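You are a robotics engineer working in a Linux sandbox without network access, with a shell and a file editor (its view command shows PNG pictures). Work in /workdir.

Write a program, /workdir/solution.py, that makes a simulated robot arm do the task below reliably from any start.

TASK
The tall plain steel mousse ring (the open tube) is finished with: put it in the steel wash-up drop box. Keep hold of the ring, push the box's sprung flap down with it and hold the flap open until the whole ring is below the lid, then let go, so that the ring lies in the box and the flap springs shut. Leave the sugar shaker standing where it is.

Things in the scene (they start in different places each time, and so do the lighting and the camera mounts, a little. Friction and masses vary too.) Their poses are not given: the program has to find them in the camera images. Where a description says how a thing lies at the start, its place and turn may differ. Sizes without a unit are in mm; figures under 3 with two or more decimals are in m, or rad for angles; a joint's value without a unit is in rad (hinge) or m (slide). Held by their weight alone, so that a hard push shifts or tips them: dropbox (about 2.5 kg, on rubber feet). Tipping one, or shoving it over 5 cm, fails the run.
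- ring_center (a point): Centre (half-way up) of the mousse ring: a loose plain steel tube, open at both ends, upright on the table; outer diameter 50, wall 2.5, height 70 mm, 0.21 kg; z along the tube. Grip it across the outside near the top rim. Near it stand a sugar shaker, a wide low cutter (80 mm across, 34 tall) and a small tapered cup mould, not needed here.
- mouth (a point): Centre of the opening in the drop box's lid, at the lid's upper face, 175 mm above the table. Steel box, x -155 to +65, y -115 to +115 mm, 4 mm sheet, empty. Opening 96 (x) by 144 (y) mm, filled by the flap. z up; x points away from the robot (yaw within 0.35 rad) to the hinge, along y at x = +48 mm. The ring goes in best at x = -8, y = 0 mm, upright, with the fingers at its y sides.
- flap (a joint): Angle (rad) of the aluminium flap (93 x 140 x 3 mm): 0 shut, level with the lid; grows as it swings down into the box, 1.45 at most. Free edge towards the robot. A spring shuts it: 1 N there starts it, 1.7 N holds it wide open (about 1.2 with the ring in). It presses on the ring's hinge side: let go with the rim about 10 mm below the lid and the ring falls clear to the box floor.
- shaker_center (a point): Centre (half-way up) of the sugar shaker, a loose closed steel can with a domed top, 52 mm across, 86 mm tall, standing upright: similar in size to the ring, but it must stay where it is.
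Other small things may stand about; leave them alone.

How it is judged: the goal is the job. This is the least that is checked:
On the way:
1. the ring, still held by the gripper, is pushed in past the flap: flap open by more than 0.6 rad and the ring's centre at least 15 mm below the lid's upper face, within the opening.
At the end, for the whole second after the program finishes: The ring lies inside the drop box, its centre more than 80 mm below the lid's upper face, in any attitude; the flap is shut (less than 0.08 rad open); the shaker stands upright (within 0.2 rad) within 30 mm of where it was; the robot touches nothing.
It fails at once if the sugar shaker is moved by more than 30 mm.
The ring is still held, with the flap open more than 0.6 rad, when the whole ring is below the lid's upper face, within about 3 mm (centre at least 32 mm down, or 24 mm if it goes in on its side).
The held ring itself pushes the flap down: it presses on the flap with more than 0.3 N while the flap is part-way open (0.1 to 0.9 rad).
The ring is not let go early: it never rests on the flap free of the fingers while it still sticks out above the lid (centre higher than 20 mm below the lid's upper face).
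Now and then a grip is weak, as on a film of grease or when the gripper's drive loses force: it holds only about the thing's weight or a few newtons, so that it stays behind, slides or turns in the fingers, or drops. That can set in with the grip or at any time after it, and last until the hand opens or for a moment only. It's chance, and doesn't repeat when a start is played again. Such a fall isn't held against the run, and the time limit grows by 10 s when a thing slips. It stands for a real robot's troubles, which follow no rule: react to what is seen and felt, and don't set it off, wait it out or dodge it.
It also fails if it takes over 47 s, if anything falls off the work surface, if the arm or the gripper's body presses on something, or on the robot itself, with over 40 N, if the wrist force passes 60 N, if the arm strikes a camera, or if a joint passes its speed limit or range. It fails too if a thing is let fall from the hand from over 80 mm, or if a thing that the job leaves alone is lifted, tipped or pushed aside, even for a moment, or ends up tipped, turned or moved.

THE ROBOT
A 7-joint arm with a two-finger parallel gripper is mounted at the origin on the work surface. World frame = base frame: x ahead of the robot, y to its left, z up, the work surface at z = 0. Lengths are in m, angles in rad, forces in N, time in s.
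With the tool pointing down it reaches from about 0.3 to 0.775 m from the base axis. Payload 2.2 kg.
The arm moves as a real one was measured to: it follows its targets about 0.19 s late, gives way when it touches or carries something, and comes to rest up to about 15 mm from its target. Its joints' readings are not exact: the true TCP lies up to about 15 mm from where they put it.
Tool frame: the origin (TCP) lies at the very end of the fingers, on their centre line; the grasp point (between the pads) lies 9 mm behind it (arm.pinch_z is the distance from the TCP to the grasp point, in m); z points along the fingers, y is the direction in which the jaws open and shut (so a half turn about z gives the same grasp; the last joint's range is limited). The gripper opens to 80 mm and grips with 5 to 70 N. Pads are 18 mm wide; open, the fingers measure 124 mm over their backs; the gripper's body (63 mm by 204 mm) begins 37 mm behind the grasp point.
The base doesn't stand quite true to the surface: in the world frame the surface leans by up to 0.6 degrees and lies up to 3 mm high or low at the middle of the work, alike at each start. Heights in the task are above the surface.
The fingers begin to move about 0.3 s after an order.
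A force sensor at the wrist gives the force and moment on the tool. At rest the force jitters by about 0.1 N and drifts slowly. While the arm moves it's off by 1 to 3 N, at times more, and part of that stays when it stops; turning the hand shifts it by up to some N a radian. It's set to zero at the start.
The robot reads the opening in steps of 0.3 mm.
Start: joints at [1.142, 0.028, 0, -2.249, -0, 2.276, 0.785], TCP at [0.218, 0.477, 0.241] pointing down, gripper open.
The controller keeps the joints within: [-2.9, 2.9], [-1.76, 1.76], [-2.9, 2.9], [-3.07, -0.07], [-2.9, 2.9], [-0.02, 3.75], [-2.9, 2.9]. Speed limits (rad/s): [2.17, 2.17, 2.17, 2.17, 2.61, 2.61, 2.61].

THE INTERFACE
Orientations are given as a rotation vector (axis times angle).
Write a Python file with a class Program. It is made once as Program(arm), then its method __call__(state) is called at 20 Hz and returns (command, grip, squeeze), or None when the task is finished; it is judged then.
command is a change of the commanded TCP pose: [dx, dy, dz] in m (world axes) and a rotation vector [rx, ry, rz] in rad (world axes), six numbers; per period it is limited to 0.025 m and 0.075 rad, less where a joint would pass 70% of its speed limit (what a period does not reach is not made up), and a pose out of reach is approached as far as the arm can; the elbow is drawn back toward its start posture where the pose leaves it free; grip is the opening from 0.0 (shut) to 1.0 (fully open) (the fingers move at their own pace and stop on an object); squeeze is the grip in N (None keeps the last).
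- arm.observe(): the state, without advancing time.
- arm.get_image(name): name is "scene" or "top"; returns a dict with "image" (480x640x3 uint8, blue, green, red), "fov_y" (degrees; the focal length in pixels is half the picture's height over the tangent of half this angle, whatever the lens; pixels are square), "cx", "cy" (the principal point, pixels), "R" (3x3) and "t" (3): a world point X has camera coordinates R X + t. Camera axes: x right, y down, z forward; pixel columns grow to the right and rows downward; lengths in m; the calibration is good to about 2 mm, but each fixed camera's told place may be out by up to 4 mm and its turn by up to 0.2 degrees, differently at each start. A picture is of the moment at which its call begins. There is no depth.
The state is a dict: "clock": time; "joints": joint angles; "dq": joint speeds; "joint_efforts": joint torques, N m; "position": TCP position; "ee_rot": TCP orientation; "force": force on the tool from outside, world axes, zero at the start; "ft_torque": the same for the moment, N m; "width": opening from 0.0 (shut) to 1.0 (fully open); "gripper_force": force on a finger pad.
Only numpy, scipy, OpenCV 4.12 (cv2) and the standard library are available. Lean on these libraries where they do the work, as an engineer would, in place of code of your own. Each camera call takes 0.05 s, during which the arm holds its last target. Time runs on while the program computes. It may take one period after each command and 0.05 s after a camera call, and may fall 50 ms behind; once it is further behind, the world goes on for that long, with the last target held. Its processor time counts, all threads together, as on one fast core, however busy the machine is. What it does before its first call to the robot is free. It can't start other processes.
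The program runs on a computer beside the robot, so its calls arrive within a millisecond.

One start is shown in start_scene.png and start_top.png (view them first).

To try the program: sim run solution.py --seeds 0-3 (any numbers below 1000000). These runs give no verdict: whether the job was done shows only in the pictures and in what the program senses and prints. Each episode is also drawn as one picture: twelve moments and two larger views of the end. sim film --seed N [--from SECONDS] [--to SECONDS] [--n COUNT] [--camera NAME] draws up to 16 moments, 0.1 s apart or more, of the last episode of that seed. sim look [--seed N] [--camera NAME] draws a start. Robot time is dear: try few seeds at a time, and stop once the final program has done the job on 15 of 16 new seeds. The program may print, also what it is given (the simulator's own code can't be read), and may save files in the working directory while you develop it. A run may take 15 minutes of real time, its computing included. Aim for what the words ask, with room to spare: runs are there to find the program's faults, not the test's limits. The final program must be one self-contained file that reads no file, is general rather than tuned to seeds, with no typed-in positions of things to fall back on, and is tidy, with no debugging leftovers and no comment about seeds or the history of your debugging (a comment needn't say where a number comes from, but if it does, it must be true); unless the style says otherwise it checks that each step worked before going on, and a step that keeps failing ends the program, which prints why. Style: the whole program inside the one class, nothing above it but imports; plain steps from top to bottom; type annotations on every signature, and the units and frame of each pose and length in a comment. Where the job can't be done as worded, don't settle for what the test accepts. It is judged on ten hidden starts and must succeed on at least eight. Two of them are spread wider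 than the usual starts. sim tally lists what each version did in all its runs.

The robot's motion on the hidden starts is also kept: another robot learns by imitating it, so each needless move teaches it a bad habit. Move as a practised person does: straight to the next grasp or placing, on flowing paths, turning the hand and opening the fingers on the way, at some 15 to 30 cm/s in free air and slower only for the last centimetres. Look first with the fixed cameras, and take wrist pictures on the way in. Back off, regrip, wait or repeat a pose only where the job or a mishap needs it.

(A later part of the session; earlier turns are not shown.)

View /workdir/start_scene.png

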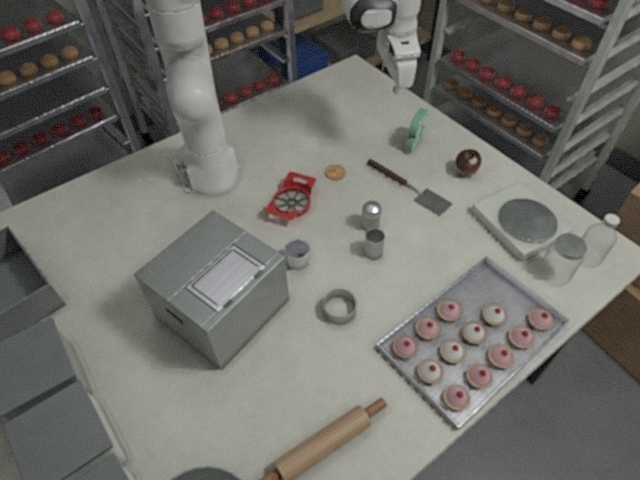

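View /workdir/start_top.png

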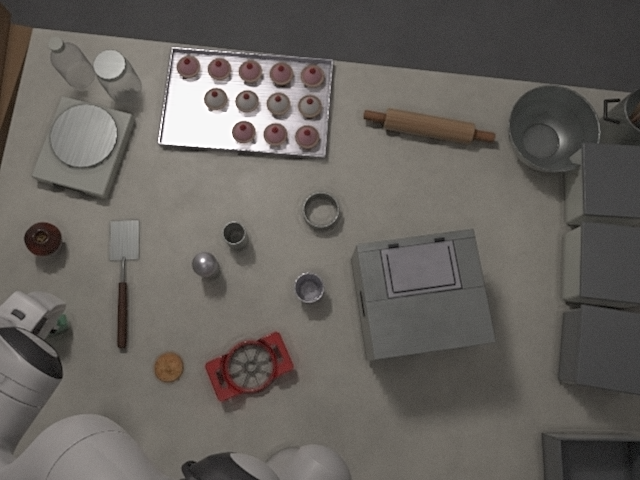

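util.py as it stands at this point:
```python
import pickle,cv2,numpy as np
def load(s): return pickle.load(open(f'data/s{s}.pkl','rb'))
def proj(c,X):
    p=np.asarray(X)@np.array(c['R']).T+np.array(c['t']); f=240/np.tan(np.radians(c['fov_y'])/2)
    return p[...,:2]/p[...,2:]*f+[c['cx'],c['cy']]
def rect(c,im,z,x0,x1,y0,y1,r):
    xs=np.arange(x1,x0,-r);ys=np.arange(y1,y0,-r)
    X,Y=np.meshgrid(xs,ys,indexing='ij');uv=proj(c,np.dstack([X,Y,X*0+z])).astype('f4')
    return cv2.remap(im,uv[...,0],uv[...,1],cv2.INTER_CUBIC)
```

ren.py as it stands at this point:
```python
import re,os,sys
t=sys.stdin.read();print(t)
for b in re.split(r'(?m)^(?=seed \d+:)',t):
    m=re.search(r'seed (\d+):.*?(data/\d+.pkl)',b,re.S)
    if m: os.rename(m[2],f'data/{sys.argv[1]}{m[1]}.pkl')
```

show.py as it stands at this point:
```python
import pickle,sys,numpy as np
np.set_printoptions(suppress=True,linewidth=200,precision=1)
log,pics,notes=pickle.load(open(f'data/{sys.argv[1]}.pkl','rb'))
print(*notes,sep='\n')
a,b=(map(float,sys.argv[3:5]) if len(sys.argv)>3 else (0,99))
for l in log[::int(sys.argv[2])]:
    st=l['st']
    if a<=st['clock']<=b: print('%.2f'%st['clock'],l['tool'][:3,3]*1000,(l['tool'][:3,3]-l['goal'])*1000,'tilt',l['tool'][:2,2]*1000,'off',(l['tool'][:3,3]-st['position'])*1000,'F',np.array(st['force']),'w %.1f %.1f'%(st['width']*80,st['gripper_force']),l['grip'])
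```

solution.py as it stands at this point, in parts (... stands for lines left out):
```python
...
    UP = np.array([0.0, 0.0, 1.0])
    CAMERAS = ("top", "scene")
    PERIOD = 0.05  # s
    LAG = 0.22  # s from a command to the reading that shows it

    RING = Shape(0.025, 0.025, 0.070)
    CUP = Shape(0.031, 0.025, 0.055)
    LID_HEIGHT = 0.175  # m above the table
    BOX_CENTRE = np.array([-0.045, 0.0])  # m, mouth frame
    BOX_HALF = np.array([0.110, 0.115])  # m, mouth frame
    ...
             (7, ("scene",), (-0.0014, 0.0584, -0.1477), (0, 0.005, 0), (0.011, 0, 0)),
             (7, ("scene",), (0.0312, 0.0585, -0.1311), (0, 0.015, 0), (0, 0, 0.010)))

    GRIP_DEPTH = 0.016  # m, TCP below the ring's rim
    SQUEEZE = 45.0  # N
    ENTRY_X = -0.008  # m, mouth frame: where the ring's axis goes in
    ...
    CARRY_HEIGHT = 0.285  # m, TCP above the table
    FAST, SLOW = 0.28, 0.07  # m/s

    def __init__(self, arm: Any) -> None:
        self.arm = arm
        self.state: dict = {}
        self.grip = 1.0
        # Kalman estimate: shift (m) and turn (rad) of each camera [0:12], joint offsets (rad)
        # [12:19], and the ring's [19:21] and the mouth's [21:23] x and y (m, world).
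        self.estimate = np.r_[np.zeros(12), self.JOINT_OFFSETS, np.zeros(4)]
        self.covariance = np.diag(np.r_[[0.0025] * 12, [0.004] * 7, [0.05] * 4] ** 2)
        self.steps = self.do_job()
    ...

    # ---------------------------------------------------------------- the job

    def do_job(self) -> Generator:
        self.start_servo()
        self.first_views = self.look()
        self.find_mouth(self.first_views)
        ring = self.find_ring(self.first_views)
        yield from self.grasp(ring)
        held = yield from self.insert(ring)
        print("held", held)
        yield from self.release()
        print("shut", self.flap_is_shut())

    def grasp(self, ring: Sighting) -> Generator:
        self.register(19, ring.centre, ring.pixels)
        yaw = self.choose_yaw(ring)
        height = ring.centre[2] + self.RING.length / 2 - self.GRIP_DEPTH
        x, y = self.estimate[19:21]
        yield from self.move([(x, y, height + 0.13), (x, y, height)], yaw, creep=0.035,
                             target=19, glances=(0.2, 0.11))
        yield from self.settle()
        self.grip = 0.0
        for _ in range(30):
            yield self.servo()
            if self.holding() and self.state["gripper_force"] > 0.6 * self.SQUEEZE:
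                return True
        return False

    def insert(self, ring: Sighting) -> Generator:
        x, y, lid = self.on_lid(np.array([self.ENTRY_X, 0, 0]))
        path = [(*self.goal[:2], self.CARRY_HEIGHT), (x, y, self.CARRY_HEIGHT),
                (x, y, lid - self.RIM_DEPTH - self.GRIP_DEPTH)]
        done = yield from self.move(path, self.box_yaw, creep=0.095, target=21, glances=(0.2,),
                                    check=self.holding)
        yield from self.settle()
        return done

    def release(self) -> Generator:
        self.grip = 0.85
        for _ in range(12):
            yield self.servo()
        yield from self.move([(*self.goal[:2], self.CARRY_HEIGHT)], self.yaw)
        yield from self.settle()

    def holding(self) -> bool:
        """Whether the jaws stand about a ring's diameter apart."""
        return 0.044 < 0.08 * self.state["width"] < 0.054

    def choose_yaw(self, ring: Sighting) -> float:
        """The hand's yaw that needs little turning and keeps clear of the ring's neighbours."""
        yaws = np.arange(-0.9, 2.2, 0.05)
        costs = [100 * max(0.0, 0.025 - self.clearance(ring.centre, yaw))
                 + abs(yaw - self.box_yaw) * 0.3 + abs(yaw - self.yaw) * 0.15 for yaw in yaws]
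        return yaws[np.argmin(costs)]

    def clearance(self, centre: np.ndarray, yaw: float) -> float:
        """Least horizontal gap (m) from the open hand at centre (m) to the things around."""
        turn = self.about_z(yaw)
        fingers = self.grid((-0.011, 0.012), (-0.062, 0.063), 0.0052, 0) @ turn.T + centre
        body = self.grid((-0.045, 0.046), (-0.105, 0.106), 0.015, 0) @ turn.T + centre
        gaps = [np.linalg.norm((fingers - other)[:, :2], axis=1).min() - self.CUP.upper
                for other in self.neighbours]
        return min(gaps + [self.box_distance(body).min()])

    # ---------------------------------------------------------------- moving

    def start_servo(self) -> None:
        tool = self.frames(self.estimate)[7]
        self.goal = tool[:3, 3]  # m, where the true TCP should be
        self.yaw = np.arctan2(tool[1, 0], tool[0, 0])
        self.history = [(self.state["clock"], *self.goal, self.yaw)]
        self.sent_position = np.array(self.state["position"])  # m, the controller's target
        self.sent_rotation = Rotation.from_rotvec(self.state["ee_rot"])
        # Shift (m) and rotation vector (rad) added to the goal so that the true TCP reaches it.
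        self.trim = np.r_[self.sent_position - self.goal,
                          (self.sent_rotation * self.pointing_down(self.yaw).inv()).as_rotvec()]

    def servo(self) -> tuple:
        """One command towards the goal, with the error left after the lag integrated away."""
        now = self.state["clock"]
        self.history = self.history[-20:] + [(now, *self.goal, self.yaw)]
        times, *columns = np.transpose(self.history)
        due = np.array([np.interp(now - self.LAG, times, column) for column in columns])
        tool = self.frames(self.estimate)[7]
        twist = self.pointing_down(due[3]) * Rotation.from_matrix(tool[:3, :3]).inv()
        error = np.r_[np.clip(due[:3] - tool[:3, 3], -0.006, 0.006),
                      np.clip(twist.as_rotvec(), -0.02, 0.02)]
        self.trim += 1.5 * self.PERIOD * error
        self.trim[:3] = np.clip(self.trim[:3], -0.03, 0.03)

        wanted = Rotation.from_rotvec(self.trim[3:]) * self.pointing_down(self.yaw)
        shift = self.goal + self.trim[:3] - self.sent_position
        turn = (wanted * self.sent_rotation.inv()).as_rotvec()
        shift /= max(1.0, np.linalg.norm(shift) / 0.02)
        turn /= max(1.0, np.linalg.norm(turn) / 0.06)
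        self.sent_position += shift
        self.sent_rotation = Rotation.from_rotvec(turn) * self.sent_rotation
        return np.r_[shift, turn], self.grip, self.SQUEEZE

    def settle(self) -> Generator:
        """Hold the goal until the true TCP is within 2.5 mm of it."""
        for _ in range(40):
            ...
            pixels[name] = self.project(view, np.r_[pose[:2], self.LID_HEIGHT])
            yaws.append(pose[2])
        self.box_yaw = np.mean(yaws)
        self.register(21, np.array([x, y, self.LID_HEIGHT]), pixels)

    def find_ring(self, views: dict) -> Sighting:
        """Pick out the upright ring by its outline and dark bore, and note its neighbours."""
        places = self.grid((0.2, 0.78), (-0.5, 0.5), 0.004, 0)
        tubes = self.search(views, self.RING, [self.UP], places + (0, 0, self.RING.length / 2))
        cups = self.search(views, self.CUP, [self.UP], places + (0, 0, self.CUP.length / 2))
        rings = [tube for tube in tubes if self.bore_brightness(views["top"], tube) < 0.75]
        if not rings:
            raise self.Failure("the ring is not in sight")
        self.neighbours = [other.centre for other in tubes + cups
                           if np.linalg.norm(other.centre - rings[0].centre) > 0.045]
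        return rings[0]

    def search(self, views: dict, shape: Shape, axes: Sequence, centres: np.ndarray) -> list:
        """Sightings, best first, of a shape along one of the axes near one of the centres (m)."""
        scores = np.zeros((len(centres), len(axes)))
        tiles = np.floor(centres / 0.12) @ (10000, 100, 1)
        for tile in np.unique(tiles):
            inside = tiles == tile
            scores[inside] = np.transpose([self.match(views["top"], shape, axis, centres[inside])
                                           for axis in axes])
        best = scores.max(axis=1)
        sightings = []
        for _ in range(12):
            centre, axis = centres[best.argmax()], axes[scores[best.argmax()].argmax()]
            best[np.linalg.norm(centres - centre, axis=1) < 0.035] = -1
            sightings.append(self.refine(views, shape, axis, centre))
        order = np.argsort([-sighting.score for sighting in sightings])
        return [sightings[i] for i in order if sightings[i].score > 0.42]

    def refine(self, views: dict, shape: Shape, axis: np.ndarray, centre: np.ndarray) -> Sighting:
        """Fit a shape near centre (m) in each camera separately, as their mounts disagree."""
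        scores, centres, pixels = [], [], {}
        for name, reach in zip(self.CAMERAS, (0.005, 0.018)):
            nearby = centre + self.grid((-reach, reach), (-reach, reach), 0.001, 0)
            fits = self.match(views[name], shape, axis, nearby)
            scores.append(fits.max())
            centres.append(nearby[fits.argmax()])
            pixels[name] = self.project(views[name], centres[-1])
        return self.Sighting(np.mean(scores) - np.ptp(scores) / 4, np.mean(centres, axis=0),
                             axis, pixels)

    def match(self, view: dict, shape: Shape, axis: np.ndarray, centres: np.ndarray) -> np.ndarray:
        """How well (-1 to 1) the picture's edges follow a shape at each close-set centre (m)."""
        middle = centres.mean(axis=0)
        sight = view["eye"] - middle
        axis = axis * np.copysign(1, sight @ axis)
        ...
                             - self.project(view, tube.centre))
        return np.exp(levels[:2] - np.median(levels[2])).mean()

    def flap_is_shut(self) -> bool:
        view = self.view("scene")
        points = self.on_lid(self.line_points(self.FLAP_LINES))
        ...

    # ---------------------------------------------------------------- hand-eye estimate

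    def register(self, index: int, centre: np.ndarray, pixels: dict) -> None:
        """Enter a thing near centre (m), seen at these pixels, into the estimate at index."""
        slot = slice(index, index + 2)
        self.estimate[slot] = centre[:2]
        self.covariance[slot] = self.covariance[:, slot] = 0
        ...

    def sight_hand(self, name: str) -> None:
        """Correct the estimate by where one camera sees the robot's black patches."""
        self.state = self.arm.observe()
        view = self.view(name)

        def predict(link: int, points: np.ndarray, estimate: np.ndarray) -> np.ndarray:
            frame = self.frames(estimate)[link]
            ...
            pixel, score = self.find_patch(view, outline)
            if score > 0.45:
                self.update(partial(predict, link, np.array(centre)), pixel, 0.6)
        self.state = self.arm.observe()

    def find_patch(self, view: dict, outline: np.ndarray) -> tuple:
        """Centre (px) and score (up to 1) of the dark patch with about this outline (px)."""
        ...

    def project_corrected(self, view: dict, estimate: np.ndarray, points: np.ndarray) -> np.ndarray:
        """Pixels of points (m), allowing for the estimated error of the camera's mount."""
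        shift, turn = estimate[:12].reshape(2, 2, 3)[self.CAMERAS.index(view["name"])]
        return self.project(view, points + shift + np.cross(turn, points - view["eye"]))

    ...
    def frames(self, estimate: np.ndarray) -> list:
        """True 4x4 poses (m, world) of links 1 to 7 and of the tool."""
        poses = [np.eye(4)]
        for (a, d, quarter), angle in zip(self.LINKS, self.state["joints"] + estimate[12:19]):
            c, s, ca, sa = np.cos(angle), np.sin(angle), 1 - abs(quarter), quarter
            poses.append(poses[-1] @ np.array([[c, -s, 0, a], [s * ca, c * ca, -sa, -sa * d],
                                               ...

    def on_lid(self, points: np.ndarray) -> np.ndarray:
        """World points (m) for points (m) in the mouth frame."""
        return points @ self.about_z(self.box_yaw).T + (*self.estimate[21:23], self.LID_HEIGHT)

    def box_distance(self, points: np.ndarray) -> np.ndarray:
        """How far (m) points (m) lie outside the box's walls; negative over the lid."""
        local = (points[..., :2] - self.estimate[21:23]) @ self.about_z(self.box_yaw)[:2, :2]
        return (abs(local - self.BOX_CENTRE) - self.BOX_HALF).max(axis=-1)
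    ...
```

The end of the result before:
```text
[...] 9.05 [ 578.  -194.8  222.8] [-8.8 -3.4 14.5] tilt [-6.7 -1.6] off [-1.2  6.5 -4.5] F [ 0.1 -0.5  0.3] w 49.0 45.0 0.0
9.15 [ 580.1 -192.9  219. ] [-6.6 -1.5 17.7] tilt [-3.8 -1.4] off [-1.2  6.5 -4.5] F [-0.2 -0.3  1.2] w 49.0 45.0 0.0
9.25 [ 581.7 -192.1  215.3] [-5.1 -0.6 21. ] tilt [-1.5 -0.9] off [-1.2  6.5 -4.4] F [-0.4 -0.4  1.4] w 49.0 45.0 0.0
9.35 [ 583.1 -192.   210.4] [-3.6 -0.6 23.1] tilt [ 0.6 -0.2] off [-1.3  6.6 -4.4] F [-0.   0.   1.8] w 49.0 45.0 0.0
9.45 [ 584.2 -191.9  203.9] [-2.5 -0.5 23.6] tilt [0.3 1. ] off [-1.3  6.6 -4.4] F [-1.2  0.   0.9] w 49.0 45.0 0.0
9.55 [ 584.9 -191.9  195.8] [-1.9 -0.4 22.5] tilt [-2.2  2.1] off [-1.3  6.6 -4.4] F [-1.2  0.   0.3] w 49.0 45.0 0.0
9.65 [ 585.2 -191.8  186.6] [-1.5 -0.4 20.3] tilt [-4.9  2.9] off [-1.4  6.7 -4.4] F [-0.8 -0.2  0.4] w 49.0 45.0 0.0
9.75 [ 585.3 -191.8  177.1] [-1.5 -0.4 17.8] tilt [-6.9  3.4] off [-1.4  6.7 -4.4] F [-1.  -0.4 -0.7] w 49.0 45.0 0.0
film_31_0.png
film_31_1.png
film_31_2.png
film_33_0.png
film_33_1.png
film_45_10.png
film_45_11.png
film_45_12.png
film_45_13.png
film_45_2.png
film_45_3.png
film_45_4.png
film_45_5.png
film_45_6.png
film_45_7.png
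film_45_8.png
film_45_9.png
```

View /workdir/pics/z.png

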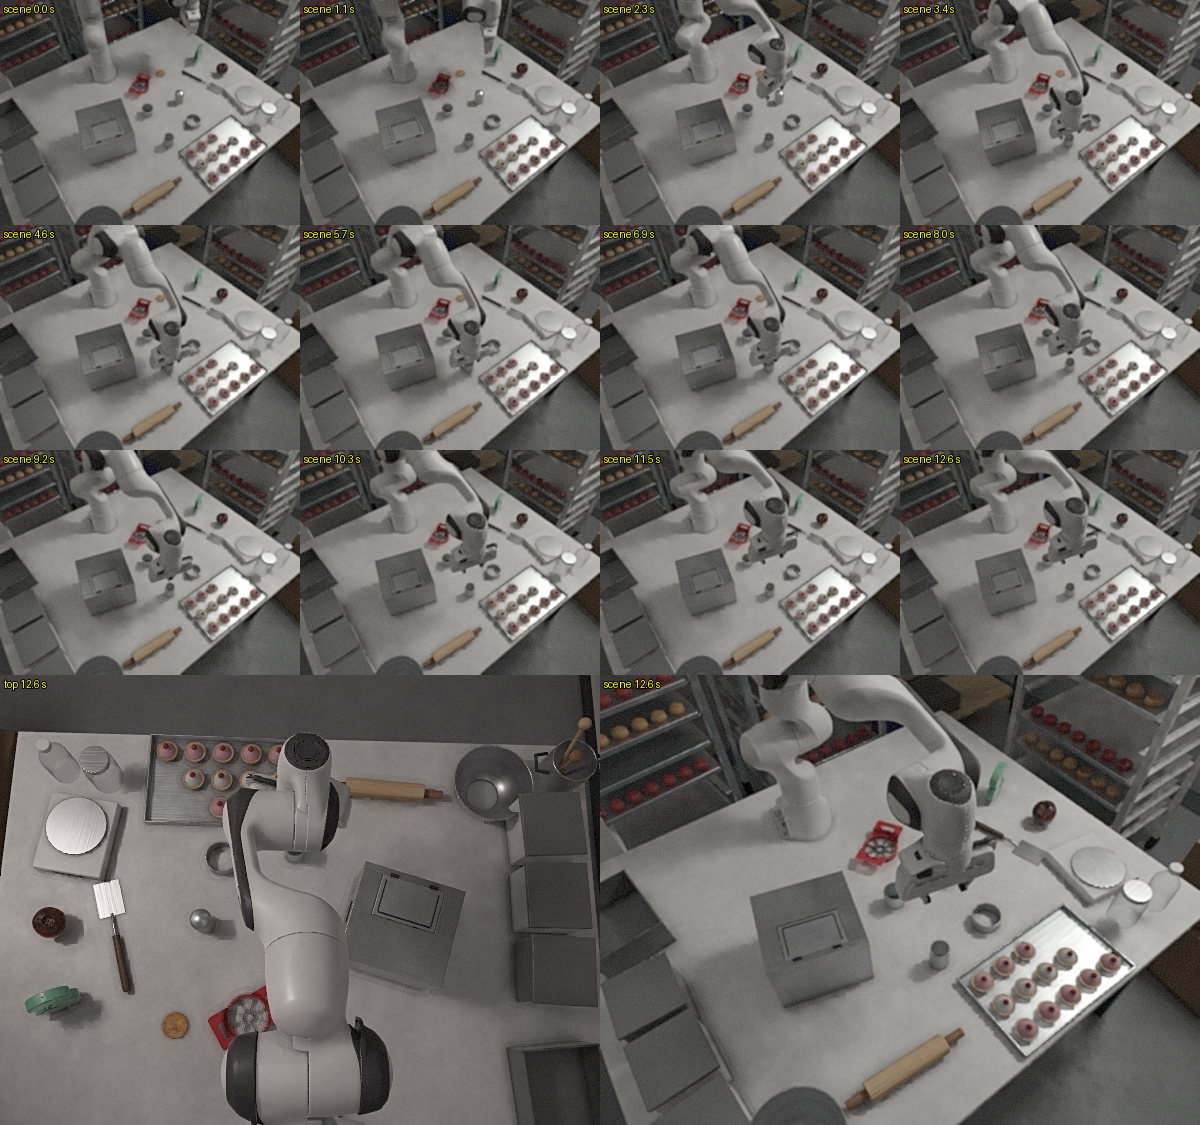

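```bash
cd /workdir; cat > ed.py <<'E'
class Ed:
    def __init__(s): s.t=open('solution.py').read()
    def r(s,a,b): assert s.t.count(a)==1,(s.t.count(a),a); s.t=s.t.replace(a,b)
    def between(s,a,b,n): i=s.t.index(a); j=s.t.index(b,i); s.t=s.t[:i]+n+s.t[j:]
    def save(s): open('solution.py','w').write(s.t)
E
python3 - <<'E'
from ed import *
e=Ed()
e.between('    GRIP_DEPTH =','    def __init__','''    STROKE = 0.08  # m between the open jaws
    SQUEEZE = 45.0  # N
    CARRY_HEIGHT = 0.29  # m, TCP above the table
    FAST, SLOW = 0.26, 0.07  # m/s
    ATTEMPTS = 4

''')
e.between('    def do_job','    def holding','''    def do_job(self) -> Generator:
        self.start_servo()
        self.lookout = (*self.goal[:2], self.CARRY_HEIGHT)  # m, TCP out of the cameras' way
        self.first_views = self.look()
        self.find_mouth(self.first_views)
        ring = self.find_ring(self.first_views)

        for _ in range(self.ATTEMPTS):
            if (yield from self.grasp(ring)) and (yield from self.insert(ring)):
                break
            print("The ring slipped or the way was blocked; looking for it again.")
            ring = yield from self.recover(ring)
        else:
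            raise self.Failure(f"the ring did not go in, in {self.ATTEMPTS} attempts")

        yield from self.let_go()
        yield from self.rise(self.CARRY_HEIGHT)
        if not self.flap_is_shut(self.view("scene")):
            raise self.Failure("the flap did not spring shut over the ring")
        print("The ring is in the box and the flap is shut.")

    def grasp(self, ring: Sighting) -> Generator:
        """Come down over the ring and grip it across the outside; True if it is held."""
        self.register(self.RING_XY, ring.centre, ring.pixels)
        x, y = self.estimate[self.RING_XY]
        # m, TCP above the ring's centre: just under its rim, or just under its axis if it lies.
        self.hold = 0.017 if ring.axis[2] else -0.007
        z = ring.centre[2] + self.hold
        path = [(x, y, z)]
        if np.linalg.norm(self.goal[:2] - (x, y)) > 0.03:
            near_box = self.box_distance(np.linspace(self.goal, path[0], 30)[:-5]).min() < 0.12
            path.insert(0, (x, y, max(z + 0.13, 0.24 if near_box else 0.0)))
        else:
            path.insert(0, (x, y, z + 0.05))
        self.grip = 1.0
        glances = ((0.23, "scene"), (0.17, "top"), (0.11, "scene"))
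        if not (yield from self.move(path, self.choose_yaw(ring), 0.035, self.RING_XY, glances)):
            return False
        self.grip = 0.0
        for _ in range(20):
            yield self.servo()
            if self.holding() and self.state["gripper_force"] > 0.6 * self.SQUEEZE:
                return True
        return False

    def insert(self, ring: Sighting) -> Generator:
        """Carry the ring over and push it in past the flap; True if it is below the lid."""
        # m, mouth frame: the ring's centre when it is let go, upright or on its side.
        inside = (-0.008, 0, -0.049) if ring.axis[2] else (-0.004, 0, -0.030)
        x, y, z = self.on_lid(np.array(inside)) + self.hold * self.UP
        height = max(self.CARRY_HEIGHT, self.goal[2] + 0.03)
        path = [(*self.goal[:2], height), (x, y, height), (x, y, z)]
        glances = ((0.26, "top"), (0.20, "scene"))
        return (yield from self.move(path, self.box_yaw, 0.095, self.MOUTH_XY, glances,
                                     self.holding))

    def let_go(self) -> Generator:
        """Open the jaws, no wider than fits the mouth."""
        self.grip = 0.85
        for _ in range(40):
            yield self.servo()
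            if self.state["width"] > 0.75:
                return
        raise self.Failure("the gripper does not open")

    def rise(self, height: float) -> Generator:
        """Lift the TCP straight up, to at least height (m)."""
        top = (*self.goal[:2], max(height, self.goal[2] + 0.005))
        if not (yield from self.move([top], self.yaw, force_limit=40.0)):
            raise self.Failure("the hand is caught and cannot rise")

    def recover(self, ring: Sighting) -> Generator:
        """Free the hand after a mishap and return a new sighting of the ring."""
        yield from self.let_go()
        if np.linalg.norm(self.goal[:2] - ring.centre[:2]) < 0.03:
            yield from self.rise(ring.centre[2] + 0.11)
            view = self.view("scene")
            again = self.refine({"scene": view}, self.RING, ring.axis, ring.centre)
            if again.score > 0.5:
                return again

        yield from self.rise(self.CARRY_HEIGHT)
        if not (yield from self.move([self.lookout], self.yaw)):
            raise self.Failure("the arm cannot get out of the cameras' way")
        last = None
        for _ in range(5):
            views = self.look()
            ring = self.find_dropped_ring(views)
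            if ring and last and np.linalg.norm(ring.centre - last.centre) < 0.004:
                return ring
            last = ring
            yield self.servo()
        flap = "shut" if self.flap_is_shut(views["scene"]) else "open"
        raise self.Failure(f"the dropped ring is not to be seen at rest, and the flap is {flap}")

''')
e.r('0.08 * self.state["width"]','self.STROKE * self.state["width"]')
e.between('        yaws = np.arange(-0.9','    def clearance','''        if ring.axis[2]:
            yaws = np.arange(-0.9, 2.2, 0.05)
        else:
            yaws = np.array([(np.arctan2(ring.axis[1], ring.axis[0]) + 1.2) % np.pi - 1.2])
        gaps = np.array([self.clearance(ring.centre, yaw) for yaw in yaws])
        if gaps.max() < -0.005:
            raise self.Failure("there is no room for the hand around the ring")
        turning = 0.3 * abs(yaws - self.box_yaw) + 0.15 * abs(yaws - self.yaw)
        return yaws[np.argmin(100 * np.maximum(0, 0.025 - gaps) + turning)]

''')
e.between('        turn = self.about_z(yaw)\n        fingers','    # ------','''        if centre[2] > self.LID_HEIGHT:
            return np.inf
        turn = self.about_z(yaw)
        fingers = self.grid((-0.011, 0.012), (-0.062, 0.063), 0.0052, 0) @ turn.T + centre
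        body = self.grid((-0.0375, 0.038), (-0.105, 0.106), 0.015, 0) @ turn.T + centre
        underside = centre[2] + self.hold + 0.046  # m, the gripper's body above the table
        gaps = [self.box_distance(body).min()]
        for other, shape in self.neighbours:
            part = body if shape.length > underside - 0.005 else fingers
            gaps.append(np.linalg.norm((part - other)[:, :2], axis=1).min() - shape.upper)
        return min(gaps)

''')
e.r('''    CUP = Shape(0.031, 0.025, 0.055)
''','''    SHAKER = Shape(0.026, 0.026, 0.086)
    CUP = Shape(0.031, 0.025, 0.055)
    CUTTER = Shape(0.040, 0.040, 0.034)
''')
e.r('''    LAG = 0.22  # s from a command to the reading that shows it
''','''    LAGS = np.linspace(0.12, 0.32, 5)  # s from a command to the readings that show it
    # Parts of the Kalman estimate: each camera's shift (m) and turn (rad), the joint offsets
    # (rad), and the ring's and the mouth's x and y (m, world).
    MOUNTS, OFFSETS, RING_XY, MOUTH_XY = slice(0, 12), slice(12, 19), slice(19, 21), slice(21, 23)
''')
e.between('        # Kalman estimate: shift','        self.estimate = np.r_','')
e.r('estimate[:12]','estimate[self.MOUNTS]');e.t=e.t.replace('estimate[21:23]','estimate[self.MOUTH_XY]')
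e.r('''        for (a, d, quarter), angle in zip(self.LINKS, self.state["joints"] + estimate[12:19]):''','''        angles = self.state["joints"] + estimate[self.OFFSETS]
        for (a, d, quarter), angle in zip(self.LINKS, angles):''')
e.r('self.register(21,','self.register(self.MOUTH_XY,');e.r('index: int, centre','slot: slice, centre');e.r('into the estimate at index."""\n        slot = slice(index, index + 2)','into a slot of the estimate."""')
e.between('    def servo','        turn = (wanted','''    def servo(self) -> tuple:
        """One command towards the goal, with PI feedback on what the lag does not explain."""
        now = self.state["clock"]
        self.history = self.history[-20:] + [(now, *self.goal, self.yaw)]
        times, *columns = np.transpose(self.history)
        due = np.array([np.interp(now - self.LAGS, times, column).mean() for column in columns])
        tool = self.frames(self.estimate)[7]
        twist = self.pointing_down(due[3]) * Rotation.from_matrix(tool[:3, :3]).inv()
        error = np.r_[np.clip(due[:3] - tool[:3, 3], -0.008, 0.008),
                      np.clip(twist.as_rotvec(), -0.02, 0.02)]
        self.trim += 1.0 * self.PERIOD * error
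        self.trim[:3] = np.clip(self.trim[:3], -0.03, 0.03)
        correction = self.trim + 0.8 * error

        wanted = Rotation.from_rotvec(correction[3:]) * self.pointing_down(self.yaw)
        shift = self.goal + correction[:3] - self.sent_position
''')
e.r('norm(shift) / 0.02)','norm(shift) / 0.024)')
e.between('    def settle','    def plan','''    def move(self, waypoints: Sequence, yaw: float, creep: float = 0.0, target: slice = MOUTH_XY,
             glances: Sequence = (), check: Optional[Callable] = None,
             force_limit: float = 15.0) -> Generator:
        """Sweep the TCP through waypoints (m), turning to yaw; True if it arrived.

        The last creep metres are slow. Each glance (m left to go, camera) sights the hand, and
        the path follows what that does to the target's estimate. The move breaks off when check
        fails or the wrist force passes force_limit (N).
        """
        points, left, times = self.plan(np.vstack([self.goal, waypoints]), creep)
        turned_at = max(np.interp(-creep - 0.03, -left, times), times[-1] / 4)
        share = np.clip(times / turned_at, 0, 1)
        yaws = self.yaw + (yaw - self.yaw) * share ** 2 * (3 - 2 * share)
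        times *= max(1.0, np.abs(np.gradient(yaws, times)).max() / 1.2)
        aimed_at = self.estimate[target].copy()
        glances = [glance for glance in glances if glance[0] < left[0]]
        tolerance = 0.005 if creep else 0.02  # m
        elapsed, last_clock = 0.0, np.inf
        while elapsed < times[-1] + 3:
            if np.linalg.norm(self.state["force"]) > force_limit:
                self.goal = self.frames(self.estimate)[7][:3, 3]
                return False
            if check and not check():
                return False
            miss = np.linalg.norm(self.frames(self.estimate)[7][:3, 3] - self.goal)
            if elapsed >= times[-1] and miss < tolerance:
                return True
            if glances and np.interp(elapsed, times, left) < glances[0][0]:
                self.sight_hand(glances.pop(0)[1])
            elapsed += np.clip(self.state["clock"] - last_clock, self.PERIOD, 2 * self.PERIOD)
            last_clock = self.state["clock"]
            self.goal = np.array([np.interp(elapsed, times, column) for column in points.T])
            self.goal[:2] += self.estimate[target] - aimed_at
            self.yaw = np.interp(elapsed, times, yaws)
            yield self.servo()
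        return False

''')
e.between('    def find_ring','    def search','''    def find_ring(self, views: dict) -> Sighting:
        """Pick out the upright ring by its outline and dark bore, and note its neighbours."""
        tubes, cups, cutters = (self.search(views, shape, [self.UP], self.places(shape.length / 2))
                                for shape in (self.RING, self.CUP, self.CUTTER))
        bores = np.array([self.bore_brightness(views["top"], tube) for tube in tubes])
        if not any(bores < 0.75):
            raise self.Failure("the ring is not in sight")
        merits = np.array([tube.score for tube in tubes]) - 0.3 * bores - (bores >= 0.75)
        for i, tube in enumerate(tubes):
            as_cup = [cup.score for cup in cups if np.linalg.norm(cup.centre - tube.centre) < 0.03]
            merits[i] -= max(as_cup + [tube.score]) - tube.score
        ring = tubes[merits.argmax()]
        shakers = [tube for tube, bore in zip(tubes, bores) if bore >= 0.75]
        groups = ((shakers, self.SHAKER), (cups, self.CUP), (cutters, self.CUTTER))
        self.neighbours = [(other.centre, shape) for group, shape in groups for other in group
                           if np.linalg.norm((other.centre - ring.centre)[:2]) > 0.045]
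        return ring

    def find_dropped_ring(self, views: dict) -> Optional[Sighting]:
        """Find the ring, upright or lying, where it last was or where the picture has changed."""
        change = views["top"]["level"] - self.first_views["top"]["level"]
        change = cv2.blur(abs(change - cv2.blur(change, (41, 41))), (21, 21))
        headings = np.linspace(0, np.pi, 24, endpoint=False)
        lying = [self.about_z(heading)[:, 0] for heading in headings]
        found = []
        for axes, height in (([self.UP], self.RING.length / 2), (lying, self.RING.upper)):
            places = self.places(height)
            columns, rows = np.int32(self.project(views["top"], places)).clip(0, (639, 479)).T
            likely = ((change[rows, columns] > 0.08)
                      | (np.linalg.norm(places[:, :2] - self.estimate[self.RING_XY], axis=1) < 0.02))
            found += self.search(views, self.RING, axes, places[likely])
        found = [tube for tube in found
                 if not tube.axis[2] or self.bore_brightness(views["top"], tube) < 0.85]
        return found[np.argmax([tube.score for tube in found])] if found else None

    def places(self, height: float) -> np.ndarray:
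        """Points (m) within the arm's reach at a height (m) over the table or the lid."""
        points = self.grid((0.15, 0.78), (-0.55, 0.55), 0.004, height)
        radii = np.linalg.norm(points[:, :2], axis=1)
        points = points[(radii > 0.28) & (radii < 0.79)]
        points[self.box_distance(points) < 0, 2] += self.LID_HEIGHT
        return points

''')
e.r('Sightings, best first, of','Sightings of')
e.between('        order = np.argsort([-sight','    def match','''        return [sighting for sighting in sightings if sighting.score > 0.42]

    def refine(self, views: dict, shape: Shape, axis: np.ndarray, centre: np.ndarray) -> Sighting:
        """Fit a shape near centre (m) in each camera from which the box does not hide it."""
        scores, centres, pixels = [], [], {}
        for name, view in views.items():
            sight = view["eye"] - centre
            ray = np.linspace(centre, centre + sight * (self.LID_HEIGHT - centre[2]) / sight[2], 20)
            if centre[2] < self.LID_HEIGHT and self.box_distance(ray).min() < 0.005:
                continue
            reach = 0.005 if name == "top" else 0.018  # m; the cameras' told mounts disagree
            nearby = centre + self.grid((-reach, reach), (-reach, reach), 0.001, 0)
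            fits = self.match(view, shape, axis, nearby)
            scores.append(fits.max())
            centres.append(nearby[fits.argmax()])
            pixels[name] = self.project(view, centres[-1])
        if not scores or ("top" in views and "top" not in pixels):
            return self.Sighting(0.0, centre, axis, pixels)
        doubt = np.ptp(scores) / 4 + 0.05 * (len(views) - len(scores))
        return self.Sighting(np.mean(scores) - doubt, np.mean(centres, axis=0), axis, pixels)

''')
e.between('    def flap_is_shut','    # -----','''    def flap_is_shut(self, view: dict) -> bool:
        """Whether the line printed on the flap lies where it lay at the start."""
        points = self.on_lid(self.line_points(self.FLAP_LINES))
        pixels = self.project_corrected(view, self.estimate, points)[None]
        now, before = (self.sample(self.dark_lines(picture), pixels)
                       for picture in (view, self.first_views[view["name"]]))
        return np.mean(now > 0.7 * before) > 0.75

''')
e.r('''        self.state = self.arm.observe()
        view = self.view(name)
''','''        view = self.view(name)
''')
e.save()
E
cat > off.py <<'E'
import sys,glob,time
from util import *
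from solution import Program as P
np.set_printoptions(suppress=True,linewidth=220,precision=2)
class A:
    def __init__(s,d): s.d=d
    def get_image(s,n): return s.d[n][1]
for s in range(int(sys.argv[1]),int(sys.argv[2])):
    p=P(A(load(s)));t=time.process_time();v=p.first_views=p.look();p.find_mouth(v);r=p.find_ring(v);t=time.process_time()-t
    tubes,cups=(p.search(v,sh,[p.UP],p.places(sh.length/2)) for sh in(p.RING,p.CUP));o=[]
    for u in tubes:
        b=p.bore_brightness(v['top'],u);c=max([c.score for c in cups if np.linalg.norm(c.centre-u.centre)<.03]+[0])
        o.append(np.r_[u.score-.3*b-(b>=.75)-max(0,c-u.score),u.score,b,c,len(u.pixels)])
    o.sort(key=lambda x:-x[0]);p.hold=.017;p.yaw=1.14;y=p.choose_yaw(r)
    print(s,'%.2f'%t,r.centre[:2],len(p.neighbours),'yaw %.2f gap %.0f'%(y,1000*p.clearance(r.centre,y)),*o[:4])
E
python3 off.py 0 24; cat solution.py tail.py > dev.py; sim run dev.py --seeds 2-5 | python3 ren.py r | grep -v -e data/ -e drawn -e printed; python3 summ.py r{2..5}; python3 show.py r5 2 | cut -d' ' -f1-30 | sed 's/off \[[^]]*\]//'
```

```text
0 0.49 [0.46 0.17] 5 yaw -0.35 gap 36 [0.44 0.58 0.45 0.   2.  ] [0.34 0.55 0.68 0.52 2.  ] [-0.74  0.56  1.01  0.43  2.  ]
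1 0.42 [0.46 0.16] 3 yaw 0.35 gap 27 [0.47 0.63 0.51 0.43 2.  ] [0.21 0.47 0.58 0.56 2.  ] [-0.84  0.43  0.91  0.    2.  ]
2 0.50 [0.63 0.02] 3 yaw -0.25 gap 58 [0.56 0.67 0.39 0.   2.  ] [0.25 0.51 0.47 0.63 2.  ] [-0.73  0.55  0.92  0.    2.  ]
3 0.51 [0.39 0.29] 4 yaw 0.05 gap 123 [0.51 0.64 0.41 0.   2.  ] [0.21 0.48 0.49 0.61 2.  ] [-0.73  0.56  0.98  0.    2.  ]
4 0.51 [ 0.61 -0.02] 3 yaw 0.60 gap 27 [0.56 0.69 0.41 0.   2.  ] [-0.85  0.43  0.94  0.    2.  ]
5 0.52 [0.59 0.24] 5 yaw -0.15 gap 75 [0.54 0.64 0.33 0.   2.  ] [0.23 0.49 0.65 0.55 2.  ] [-0.67  0.61  0.95  0.44  2.  ]
6 0.44 [0.56 0.14] 3 yaw -0.05 gap 26 [0.44 0.61 0.58 0.   2.  ] [0.15 0.43 0.7  0.51 2.  ] [-0.77  0.5   0.91  0.    2.  ]
7 0.51 [ 0.51 -0.01] 3 yaw 1.00 gap 25 [0.53 0.64 0.36 0.   2.  ] [-0.77  0.52  0.97  0.    2.  ]
8 0.51 [0.42 0.27] 2 yaw 0.20 gap 111 [0.55 0.66 0.38 0.   2.  ]
9 0.52 [0.43 0.14] 4 yaw -0.30 gap 40 [0.48 0.6  0.43 0.   2.  ] [0.26 0.51 0.54 0.61 2.  ] [-0.76  0.57  1.13  0.43  2.  ]
10 0.53 [0.42 0.28] 4 yaw -0.25 gap 119 [0.38 0.57 0.62 0.   2.  ] [0.24 0.49 0.66 0.55 2.  ] [-0.76  0.55  1.05  0.48  2.  ]
11 0.46 [0.36 0.26] 4 yaw -0.30 gap 125 [0.43 0.57 0.48 0.   2.  ] [0.04 0.43 0.57 0.66 2.  ] [-0.71  0.55  0.86  0.43  2.  ]
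12 0.51 [0.57 0.33] 4 yaw 0.20 gap 48 [0.53 0.65 0.4  0.   2.  ] [0.23 0.45 0.6  0.48 2.  ] [-0.85  0.5   1.16  0.    2.  ]
13 0.51 [ 0.62 -0.  ] 5 yaw 0.25 gap 26 [0.45 0.6  0.49 0.   2.  ] [-0.82  0.53  1.14  0.    2.  ] [-0.87  0.46  0.75  0.56  2.  ]
14 0.53 [0.41 0.3 ] 3 yaw 0.25 gap 154 [0.59 0.69 0.35 0.43 2.  ] [0.1  0.43 0.43 0.64 2.  ] [-0.79  0.52  1.03  0.    2.  ]
15 0.48 [ 0.54 -0.05] 5 yaw -0.30 gap 34 [0.41 0.55 0.46 0.   2.  ] [-0.72  0.55  0.9   0.45  2.  ]
16 0.48 [0.51 0.22] 4 yaw -0.10 gap 45 [0.52 0.65 0.41 0.   2.  ] [-0.67  0.6   0.91  0.48  2.  ]
17 0.52 [0.43 0.2 ] 4 yaw -0.10 gap 76 [0.37 0.52 0.5  0.   2.  ] [0.27 0.5  0.6  0.56 2.  ] [-0.74  0.54  0.95  0.    2.  ]
18 0.50 [0.44 0.18] 3 yaw -0.45 gap 26 [0.55 0.67 0.41 0.   2.  ] [-0.64  0.61  0.86  0.45  2.  ]
19 0.48 [0.47 0.06] 4 yaw -0.40 gap 28 [0.45 0.6  0.49 0.   2.  ] [-0.81  0.53  1.12  0.    2.  ]
20 0.49 [0.48 0.28] 4 yaw 0.05 gap 69 [0.55 0.67 0.39 0.   2.  ] [0.27 0.52 0.59 0.59 2.  ] [-0.75  0.52  0.9   0.    2.  ]
21 0.51 [0.43 0.15] 5 yaw -0.30 gap 26 [0.45 0.6  0.53 0.   2.  ] [0.09 0.47 0.65 0.65 2.  ] [-0.67  0.59  0.88  0.43  2.  ]
22 0.50 [0.45 0.12] 3 yaw 0.70 gap 27 [0.5  0.61 0.38 0.   2.  ] [-0.76  0.52  0.94  0.    2.  ]
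23 0.45 [0.48 0.22] 4 yaw -0.25 gap 30 [0.55 0.66 0.37 0.47 2.  ] [-0.79  0.53  1.05  0.46  2.  ]
seed 2: ran (15.22 s, 0.38 s of it while the program computed)
  peaks (forces smoothed over 0.04 s; joint_speed as a share of its limit): {'wrist_N': 3.67, 'joint_speed': 0.28}
    The ring slipped or the way was blocked; looking for it again.
    The ring is in the box and the flap is shut.
seed 3: ran (10.82 s, 0.37 s of it while the program computed)
  peaks (forces smoothed over 0.04 s; joint_speed as a share of its limit): {'wrist_N': 3.66, 'joint_speed': 0.34}
    The ring is in the box and the flap is shut.
seed 4: ran (11.35 s, 0.35 s of it while the program computed)
  peaks (forces smoothed over 0.04 s; joint_speed as a share of its limit): {'wrist_N': 3.75, 'joint_speed': 0.3}
    The ring is in the box and the flap is shut.
seed 5: ran (11.32 s, 0.38 s of it while the program computed)
  peaks (forces smoothed over 0.04 s; joint_speed as a share of its limit): {'wrist_N': 4.03, 'joint_speed': 0.26}
    The ring is in the box and the flap is shut.
4 run

r2 grasp [634.5  16.8  49.4] [3.4 1.4] yaw -0.25 w [48.  49.5] g [ 0.9 44.9] low 139.8 [-12.1  -1.2] [-8.4  2.1] T 13.9
r3 grasp [389.6 290.8  50.5] [0.3 0.8] yaw 0.05 w [49.3 49.3] g [45. 45.] low 139.8 [-11.5  -2.2] [-5.1  0.4] T 9.5
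r4 grasp [621.6 -23.4  49.3] [3.4 1. ] yaw 0.60 w [49.3 49.3] g [44.9 44.9] low 139.3 [-11.3  -0.8] [-7.1  2. ] T 10.0
r5 grasp [590.2 246.2  49.8] [2.3 2.6] yaw -0.15 w [49. 49.] g [44.9 44.9] low 139.4 [-10.5  -2.3] [-4.9  4.1] T 10.0
(1.88, 'scene', array([-0.8, -0.8]), 0.45)
(1.88, 'scene', array([ 0.4, -0.5]), 0.72)
(2.08, 'top', array([0.7, 0.2]), 0.74)
(2.38, 'scene', array([-0.5,  0.3]), 0.49)
(2.38, 'scene', array([ 0.1, -0.2]), 0.75)
(2.38, 'scene', array([ 0.1, -0.7]), 0.73)
(6.33, 'top', array([-0.1,  0.6]), 0.77)
(6.53, 'scene', array([ 0.9, -0.2]), 0.64)
(6.53, 'scene', array([0. , 0.3]), 0.76)
(6.53, 'scene', array([-0.4, -0.7]), 0.76)
0.00 [213.5 476.7 238.1] [-1.3  0.8  0.2] tilt [-3.1 -9.5]  F [0. 0. 0.] w 80.0 0.0 1.0
0.57 [213.5 476.7 238.1] [-11.7   7.4   1.8] tilt [-3.1 -9.5]  F [-0.2  0.1 -0.1] w 80.0 0.0 1.0
0.68 [215.7 475.7 238.1] [-24.3  15.6   4. ] tilt [-3.1 -9.5]  F [-1.1  0.6  0.1] w 80.0 0.0 1.0
0.78 [224.8 470.9 237.5] [-35.5  23.5   6.5] tilt [ -3.5 -10.8]  F [-0.9  0.5 -0.3] w 80.0 0.0 1.0
0.88 [239.9 462.  235.9] [-42.2  28.4   8.1] tilt [ -4.2 -12.3]  F [ 0.1  0.9 -0.4] w 80.0 0.0 1.0
0.97 [258.7 450.3 233.2] [-45.3  30.3   8.7] tilt [ -3.4 -11.1]  F [-0.6  1.5  0.7] w 80.0 0.0 1.0
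1.07 [279.2 436.3 230.1] [-46.6  30.    8.9] tilt [-2.3 -9.6]  F [-0.9 -0.   0.4] w 80.0 0.0 1.0
1.18 [300.4 421.2 227.3] [-47.3  28.6   9.4] tilt [-1.5 -9.1]  F [0.1 0.3 0.8] w 80.0 0.0 1.0
1.27 [321.8 406.3 224.4] [-47.7  27.4   9.8] tilt [-0.1 -8.9]  F [0.2 0.2 0.1] w 80.0 0.0 1.0
1.38 [342.2 391.2 220.4] [-49.2  26.1   9. ] tilt [ 0.  -7.5]  F [ 0.9 -0.7 -0.2] w 80.0 0.0 1.0
1.48 [362.  376.9 216.2] [-51.2  25.5   8.2] tilt [-2.  -6.4]  F [ 0.7 -0.5 -0.4] w 80.0 0.0 1.0
1.57 [382.8 363.9 213.1] [-52.3  26.1   8.4] tilt [-3.7 -5.4]  F [ 0.4 -0.2 -0.3] w 80.0 0.0 1.0
1.68 [404.9 351.4 210.8] [-52.1  27.4   9.4] tilt [-3.5 -3.9]  F [ 0.8  0.6 -0.2] w 80.0 0.0 1.0
1.77 [427.3 338.6 208.1] [-51.5  28.3  10. ] tilt [-2.7 -2.2]  F [ 0.2 -0.6  0.5] w 80.0 0.0 1.0
1.93 [460.  319.  203.1] [-52.8  28.9  10.5] tilt [-0.9  0.5]  F [0.6 0.2 0.1] w 80.0 0.0 1.0
2.02 [480.2 306.2 198.9] [-54.   29.5  12.4] tilt [0.4 0.7]  F [ 0.9 -0.   0.7] w 80.0 0.0 1.0
2.17 [512.7 287.7 193.2] [-49.8  28.3  20.8] tilt [6.2 5.8]  F [ 1.6 -0.4  0.3] w 80.0 0.0 1.0
2.27 [534.6 274.9 188. ] [-41.4  23.9  28.5] tilt [10.8  7.5]  F [ 0.1 -0.3  0.3] w 80.0 0.0 1.0
2.42 [565.1 255.6 172.8] [-21.6  11.3  36.6] tilt [9.5 5.8]  F [ 0.7 -2.   0.3] w 80.0 0.0 1.0
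2.52 [578.3 245.4 157.9] [-9.6  1.8 41.9] tilt [ 1.1 -1.5]  F [ 1.7 -1.8  0.1] w 80.0 0.0 1.0
2.62 [583.9 241.4 141.1] [-4.  -2.1 43.5] tilt [-12.5  -6.2]  F [ 1.7 -0.9  0.8] w 80.0 0.0 1.0
2.73 [586.1 243.3 121.9] [-1.8 -0.2 35.7] tilt [-12.9  -4.7]  F [ 1.1 -0.   0.4] w 80.0 0.0 1.0
2.83 [586.2 246.3 101.9] [-1.7  2.8 22.9] tilt [-7.4 -3.6]  F [ 0.8 -0.2 -0.3] w 80.0 0.0 1.0
2.92 [585.4 246.6  85.5] [-2.5  3.  13.5] tilt [-8.  -5.9]  F [ 1.3 -0.3 -0.8] w 80.0 0.0 1.0
3.02 [585.6 244.7  75.6] [-2.3  1.2 10.6] tilt [-11.5  -6.2]  F [ 0.7 -0.4 -0.7] w 80.0 0.0 1.0
3.12 [587.4 243.2  71.2] [-0.5 -0.3 13.2] tilt [-11.4  -2.3]  F [ 0.8 -0.8 -0.1] w 80.0 0.0 1.0
3.23 [588.7 243.3  68.5] [ 0.8 -0.3 15.3] tilt [-8.9  3.3]  F [ 1.1 -0.7  0.9] w 80.0 0.0 1.0
3.33 [588.3 244.6  63.7] [ 0.4  1.1 11.7] tilt [-8.1  7.1]  F [ 0.6 -0.5  1.1] w 80.0 0.0 1.0
3.42 [586.7 246.   56.5] [-1.2  2.4  4.5] tilt [-9.6  8. ]  F [ 0.1 -0.3 -0.4] w 80.0 0.0
3.52 [585.6 246.3  50.1] [-2.3  2.7 -1.9] tilt [-11.4   6.8]  F [ 0.5  0.  -1. ] w 80.0
3.62 [586.3 245.5  47.6] [-1.6  2.  -4.4] tilt [-11.2   4.8]  F [ 0.3 -0.4 -0.7] w 80.0 0.0 0.0
3.73 [588.5 244.9  48.8] [ 0.6  1.4 -3.2] tilt [-7.7  4.9]  F [ 1.  -0.3  0.1] w 80.0 0.0
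3.83 [590.7 245.   50.2] [ 2.8  1.4 -1.8] tilt [-4.1  5.9]  F [ 0.8 -0.6 -0.1] w 77.9 0.0 0.0
3.92 [590.9 245.4  50.3] [ 3.   1.8 -1.7] tilt [-4.  6.]  F [ 0.4 -0.7 -0.2] w 69.1 0.0 0.0
4.03 [590.4 246.1  50. ] [ 2.5  2.6 -2. ] tilt [-4.7  5.6]  F [ 0.7 -0.6 -0. ] w 59.3
4.12 [590.2 246.2  49.8] [ 2.3  2.7 -2.2] tilt [-4.9  4.3]  F [ 0.7 -0.2  1.8] w 49.5 17.9 0.0
4.22 [590.2 246.2  49.8] [ 2.3  2.6 -5.8] tilt [-5.   3.9]  F [ 0.9 -0.1  1.2] w 49.0 44.9
4.33 [590.2 246.1  49.9] [  2.3   2.5 -16.2] tilt [-5.1  3.7]  F [ 0.7 -0.2 -0.3] w 49.0 44.9
4.42 [590.5 245.7  50.2] [  2.6   2.2 -33.4] tilt [-4.5  2.9]  F [ 1.  -0.6 -2.7] w 49.0
4.53 [592.2 245.7  53.8] [  4.3   2.2 -53.9] tilt [1.2 2.9]  F [-0.1 -0.7 -3.5] w 49.0 44.9 0.0
4.62 [595.1 246.7  65.5] [  7.2   3.1 -68.2] tilt [10.1  4.9]  F [ 1.7  0.2 -4.2] w 49.0 44.9
4.72 [595.8 247.7  86.5] [  7.9   4.2 -73.2] tilt [7.4 5.1]  F [ 1.  -0.2 -3.6] w 49.0 44.9 0.0
4.83 [595.2 248.4 114.8] [  7.3   4.9 -70.9] tilt [2.2 5.6]  F [ 0.1  0.4 -4.1] w 49.0 44.9 0.0
4.92 [594.5 248.2 146. ] [  6.6   7.  -65.5] tilt [2.3 7.2]  F [ 0.6  0.5 -3.2] w 49.0 44.9
5.03 [592.9 246.9 176.3] [  5.   12.2 -58.8] tilt [4.4 8.2]  F [ 0.6  0.9 -2.3] w 49.0 44.9 0.0
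5.12 [590.3 243.9 204. ] [  2.5  20.4 -50.7] tilt [4.  7.9]  F [ 1.3  0.5 -1.4] w 49.0 44.9
5.22 [588.7 238.6 228. ] [  1.   30.3 -41.7] tilt [3.4 7.3]  F [ 0.4  0.2 -1.4] w 49.0 44.9 0.0
5.33 [589.  229.7 247.7] [  1.3  40.9 -33. ] tilt [4.3 6. ]  F [ 1.3  0.8 -1.7] w 49.0 44.9
5.42 [590.3 216.1 263. ] [  2.7  51.5 -24.4] tilt [5.1 4.5]  F [ 0.1  0.6 -2.4] w 49.0 44.9 0.0
5.53 [592.8 197.4 275.3] [  5.3  58.5 -14.6] tilt [4.2 3.2]  F [ 0.9  0.8 -2.2] w 49.0 44.9 0.0
5.62 [595.8 173.5 284.7] [ 8.4 60.6 -5.3] tilt [4.9 2.7]  F [ 1.   0.4 -2. ] w 49.0 44.9 0.0
5.72 [597.  146.1 289.2] [ 9.7 59.2 -0.8] tilt [5.6 2.4]  F [ 1.8  1.  -1.3] w 49.0 44.9 0.0
5.83 [594.9 117.9 289.4] [ 7.6 57.1 -0.6] tilt [-0.4  1.1]  F [ 0.7 -1.  -0.7] w 49.0 44.9 0.0
5.92 [591.8  91.5 288.1] [ 4.6 56.6 -1.9] tilt [-8.3  0.2]  F [ 0.3 -0.9 -2.4] w 49.0 44.9 0.0
6.03 [589.3  66.7 287.5] [ 2.2 57.8 -2.5] tilt [-13.5   0.1]  F [ 0.3 -0.7 -2.9] w 49.0 44.9 0.0
6.12 [588.3  42.  288.5] [ 1.4 59.1 -1.5] tilt [-14.3   0.3]  F [ 0.6  0.5 -2.7] w 49.0 44.9 0.0
6.22 [588.5  15.9 290. ] [ 1.6 59.  -0. ] tilt [-12.    0.1]  F [ 0.4 -0.  -2.4] w
6.38 [588.1 -25.8 290.4] [ 0.8 57.1  0.4] tilt [-9.1 -1.8]  F [ 0.9 -0.1 -2.5] w 49.0 44.9 0.0
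6.47 [586.3 -51.1 290.4] [-0.8 57.7  1.6] tilt [-9.2 -3. ]  F [ 1. -1. -3.] w 49.0 44.9 0.0
6.62 [582.3 -86.8 290.3] [-4.7 60.   9.1] tilt [-8.6 -5.4]  F [ 1.6 -0.3 -2.2] w 49.0 44.9 0.0
6.72 [ 579.6 -110.7  289.6] [-7.4 56.7 18.5] tilt [-7.2 -6.5]  F [-0.2 -0.1 -1.1] w 49.0 44.9 0.0
6.83 [ 579.3 -137.2  286.5] [-7.6 44.5 29.2] tilt [-3.9 -3.9]  F [ 0.1 -0.5 -2.2] w 49.0 44.9 0.0
6.92 [ 580.4 -163.4  278.3] [-6.5 25.2 34.8] tilt [-1.2 -1.5]  F [ 0.4 -1.5 -1.9] w 49.0 44.9 0.0
7.03 [ 581.6 -182.9  264. ] [-5.3  7.7 29.1] tilt [-2.2 -2.1]  F [ 1.5 -2.3 -2. ] w 49.0 44.9 0.0
7.12 [ 582.6 -192.   246.6] [-4.3 -0.7 18.7] tilt [-7.9 -4.3]  F [-0.1 -2.5 -2.6] w 49.0 44.9 0.0
7.22 [ 584.9 -191.8  232.7] [-1.9 -0.3 11.8] tilt [-13.3  -5.2]  F [ 0.7 -1.1 -3.3] w 49.0 44.9 0.0
7.33 [ 587.9 -188.4  225. ] [ 1.   3.1 11.1] tilt [-12.7  -4.6]  F [ 0.6  0.2 -1. ] w
7.42 [ 589.9 -187.9  223.7] [ 3.1  3.5 16.8] tilt [-5.8 -4.9]  F [0.3 0.5 0.6] w 49.0 44.9 0.0
7.53 [ 590.1 -190.7  223.2] [ 3.3  0.8 23.3] tilt [ 0.6 -4.5]  F [0.6 0.2 2. ] w 49.0 44.9 0.0
7.62 [ 588.8 -193.4  219.1] [ 2.  -1.9 26.2] tilt [ 4.8 -3.5]  F [ 0.5 -0.6  2.7] w 49.0 44.9 0.0
7.72 [ 586.9 -193.9  210.8] [ 0.1 -2.4 24.9] tilt [ 3.1 -2. ]  F [-0.4 -0.7  1.9] w 49.0 44.9 0.0
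7.83 [ 585.  -192.1  200. ] [-1.9 -0.6 21.1] tilt [-4.8  0.9]  F [-1.2 -0.3  0.5] w 49.0 44.9 0.0
7.92 [ 584.5 -190.1  188.8] [-2.3  1.4 16.9] tilt [-9.5  2. ]  F [-1.  -0.  -0.5] w 49.0 44.9 0.0
8.03 [ 585.2 -189.4  179.2] [-1.6  2.  14.3] tilt [-9.6  1.3]  F [-0.6  0.9 -0.7] w 49.0 44.9 0.0
8.12 [ 585.8 -190.3  172.1] [-1.   1.2 14.2] tilt [-8.6  0.9]  F [-0.8  0.2 -1.3] w 49.0 44.9 0.0
8.22 [ 585.8 -191.5  166.8] [-1.  -0.  15.9] tilt [-7.6  1.3]  F [-0.8 -0.1 -1.2] w 49.0 44.9 0.0
8.32 [ 585.6 -192.1  161.5] [-1.2 -0.6 16.2] tilt [-6.   1.9]  F [-0.9  0.1 -0.5] w 49.0 44.9 0.0
8.43 [ 585.4 -191.7  154.7] [-1.5 -0.2 11.7] tilt [-4.8  2.5]  F [-0.7 -0.3 -1.8] w 49.0 44.9 0.0
8.53 [ 585.3 -190.7  147.3] [-1.6  0.8  4.3] tilt [-5.3  3.3]  F [-1.  -0.  -1.9] w 49.0 44.9
8.62 [ 585.3 -190.   141.5] [-1.5  1.5 -1.5] tilt [-6.7  4.4]  F [-0.7  0.3 -2.1] w 49.0 44.9 0.85
8.72 [ 585.4 -190.   139.4] [-1.5  1.5 -3.6] tilt [-6.7  5.7]  F [-0.4  0.  -2.3] w 49.0 44.9 0.85
8.82 [ 585.5 -190.3  139.4] [-1.4  1.1 -3.6] tilt [-5.3  6.9]  F [-1.   0.1 -1.7] w 49.0 44.9 0.85
8.93 [ 587.  -191.1  140.2] [ 0.2  0.4 -2.8] tilt [1.2 6.1]  F [ 0.7 -0.4  0.2] w 55.3 0.0 0.85
9.03 [ 588.9 -191.3  142. ] [ 2.1  0.1 -1.8] tilt [6.6 5.9]  F [-0.9  1.1  1.4] w 64.6 1.1 0.85
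9.12 [ 589.6 -190.5  143.1] [ 2.7  1.  -7.8] tilt [8.7 7.1]  F [-0.8  0.5  1.6] w 67.6 1.0 0.85
9.22 [ 589.8 -190.6  143.8] [  2.9   0.9 -21.1] tilt [10.1  7.5]  F [-1.5  1.3  0.5] w 67.9
9.32 [ 590.1 -191.2  146. ] [  3.3   0.3 -39.9] tilt [12.6  5.9]  F [-1.1  0.9  0.5] w
9.43 [ 589.6 -191.8  153.7] [  2.8  -0.3 -58. ] tilt [11.7  4.4]  F [-1.8  0.4 -1.1] w 67.9 0.8
9.53 [ 589.8 -192.3  171.7] [  2.9  -0.8 -66. ] tilt [8.9 4.9]  F [-0.4 -0.5 -1.4] w 67.9 0.4 0.85
9.62 [ 592.1 -192.4  199.6] [  5.3  -0.9 -61.6] tilt [12.1  5.4]  F [ 1.3 -0.3 -0.4] w 67.9 0.0 0.85
9.72 [ 593.3 -191.9  230.8] [  6.5  -0.4 -47. ] tilt [16.3  5.4]  F [ 2.4 -0.1  0.3] w
9.82 [ 591.9 -191.3  259.2] [  5.1   0.2 -28.2] tilt [18.1  5. ]  F [ 0.4 -0.5  1.4] w
9.93 [ 589.4 -191.   279.2] [  2.5   0.4 -10.8] tilt [19.4  4. ]  F [0.7 0.3 1.8] w 67.9
```

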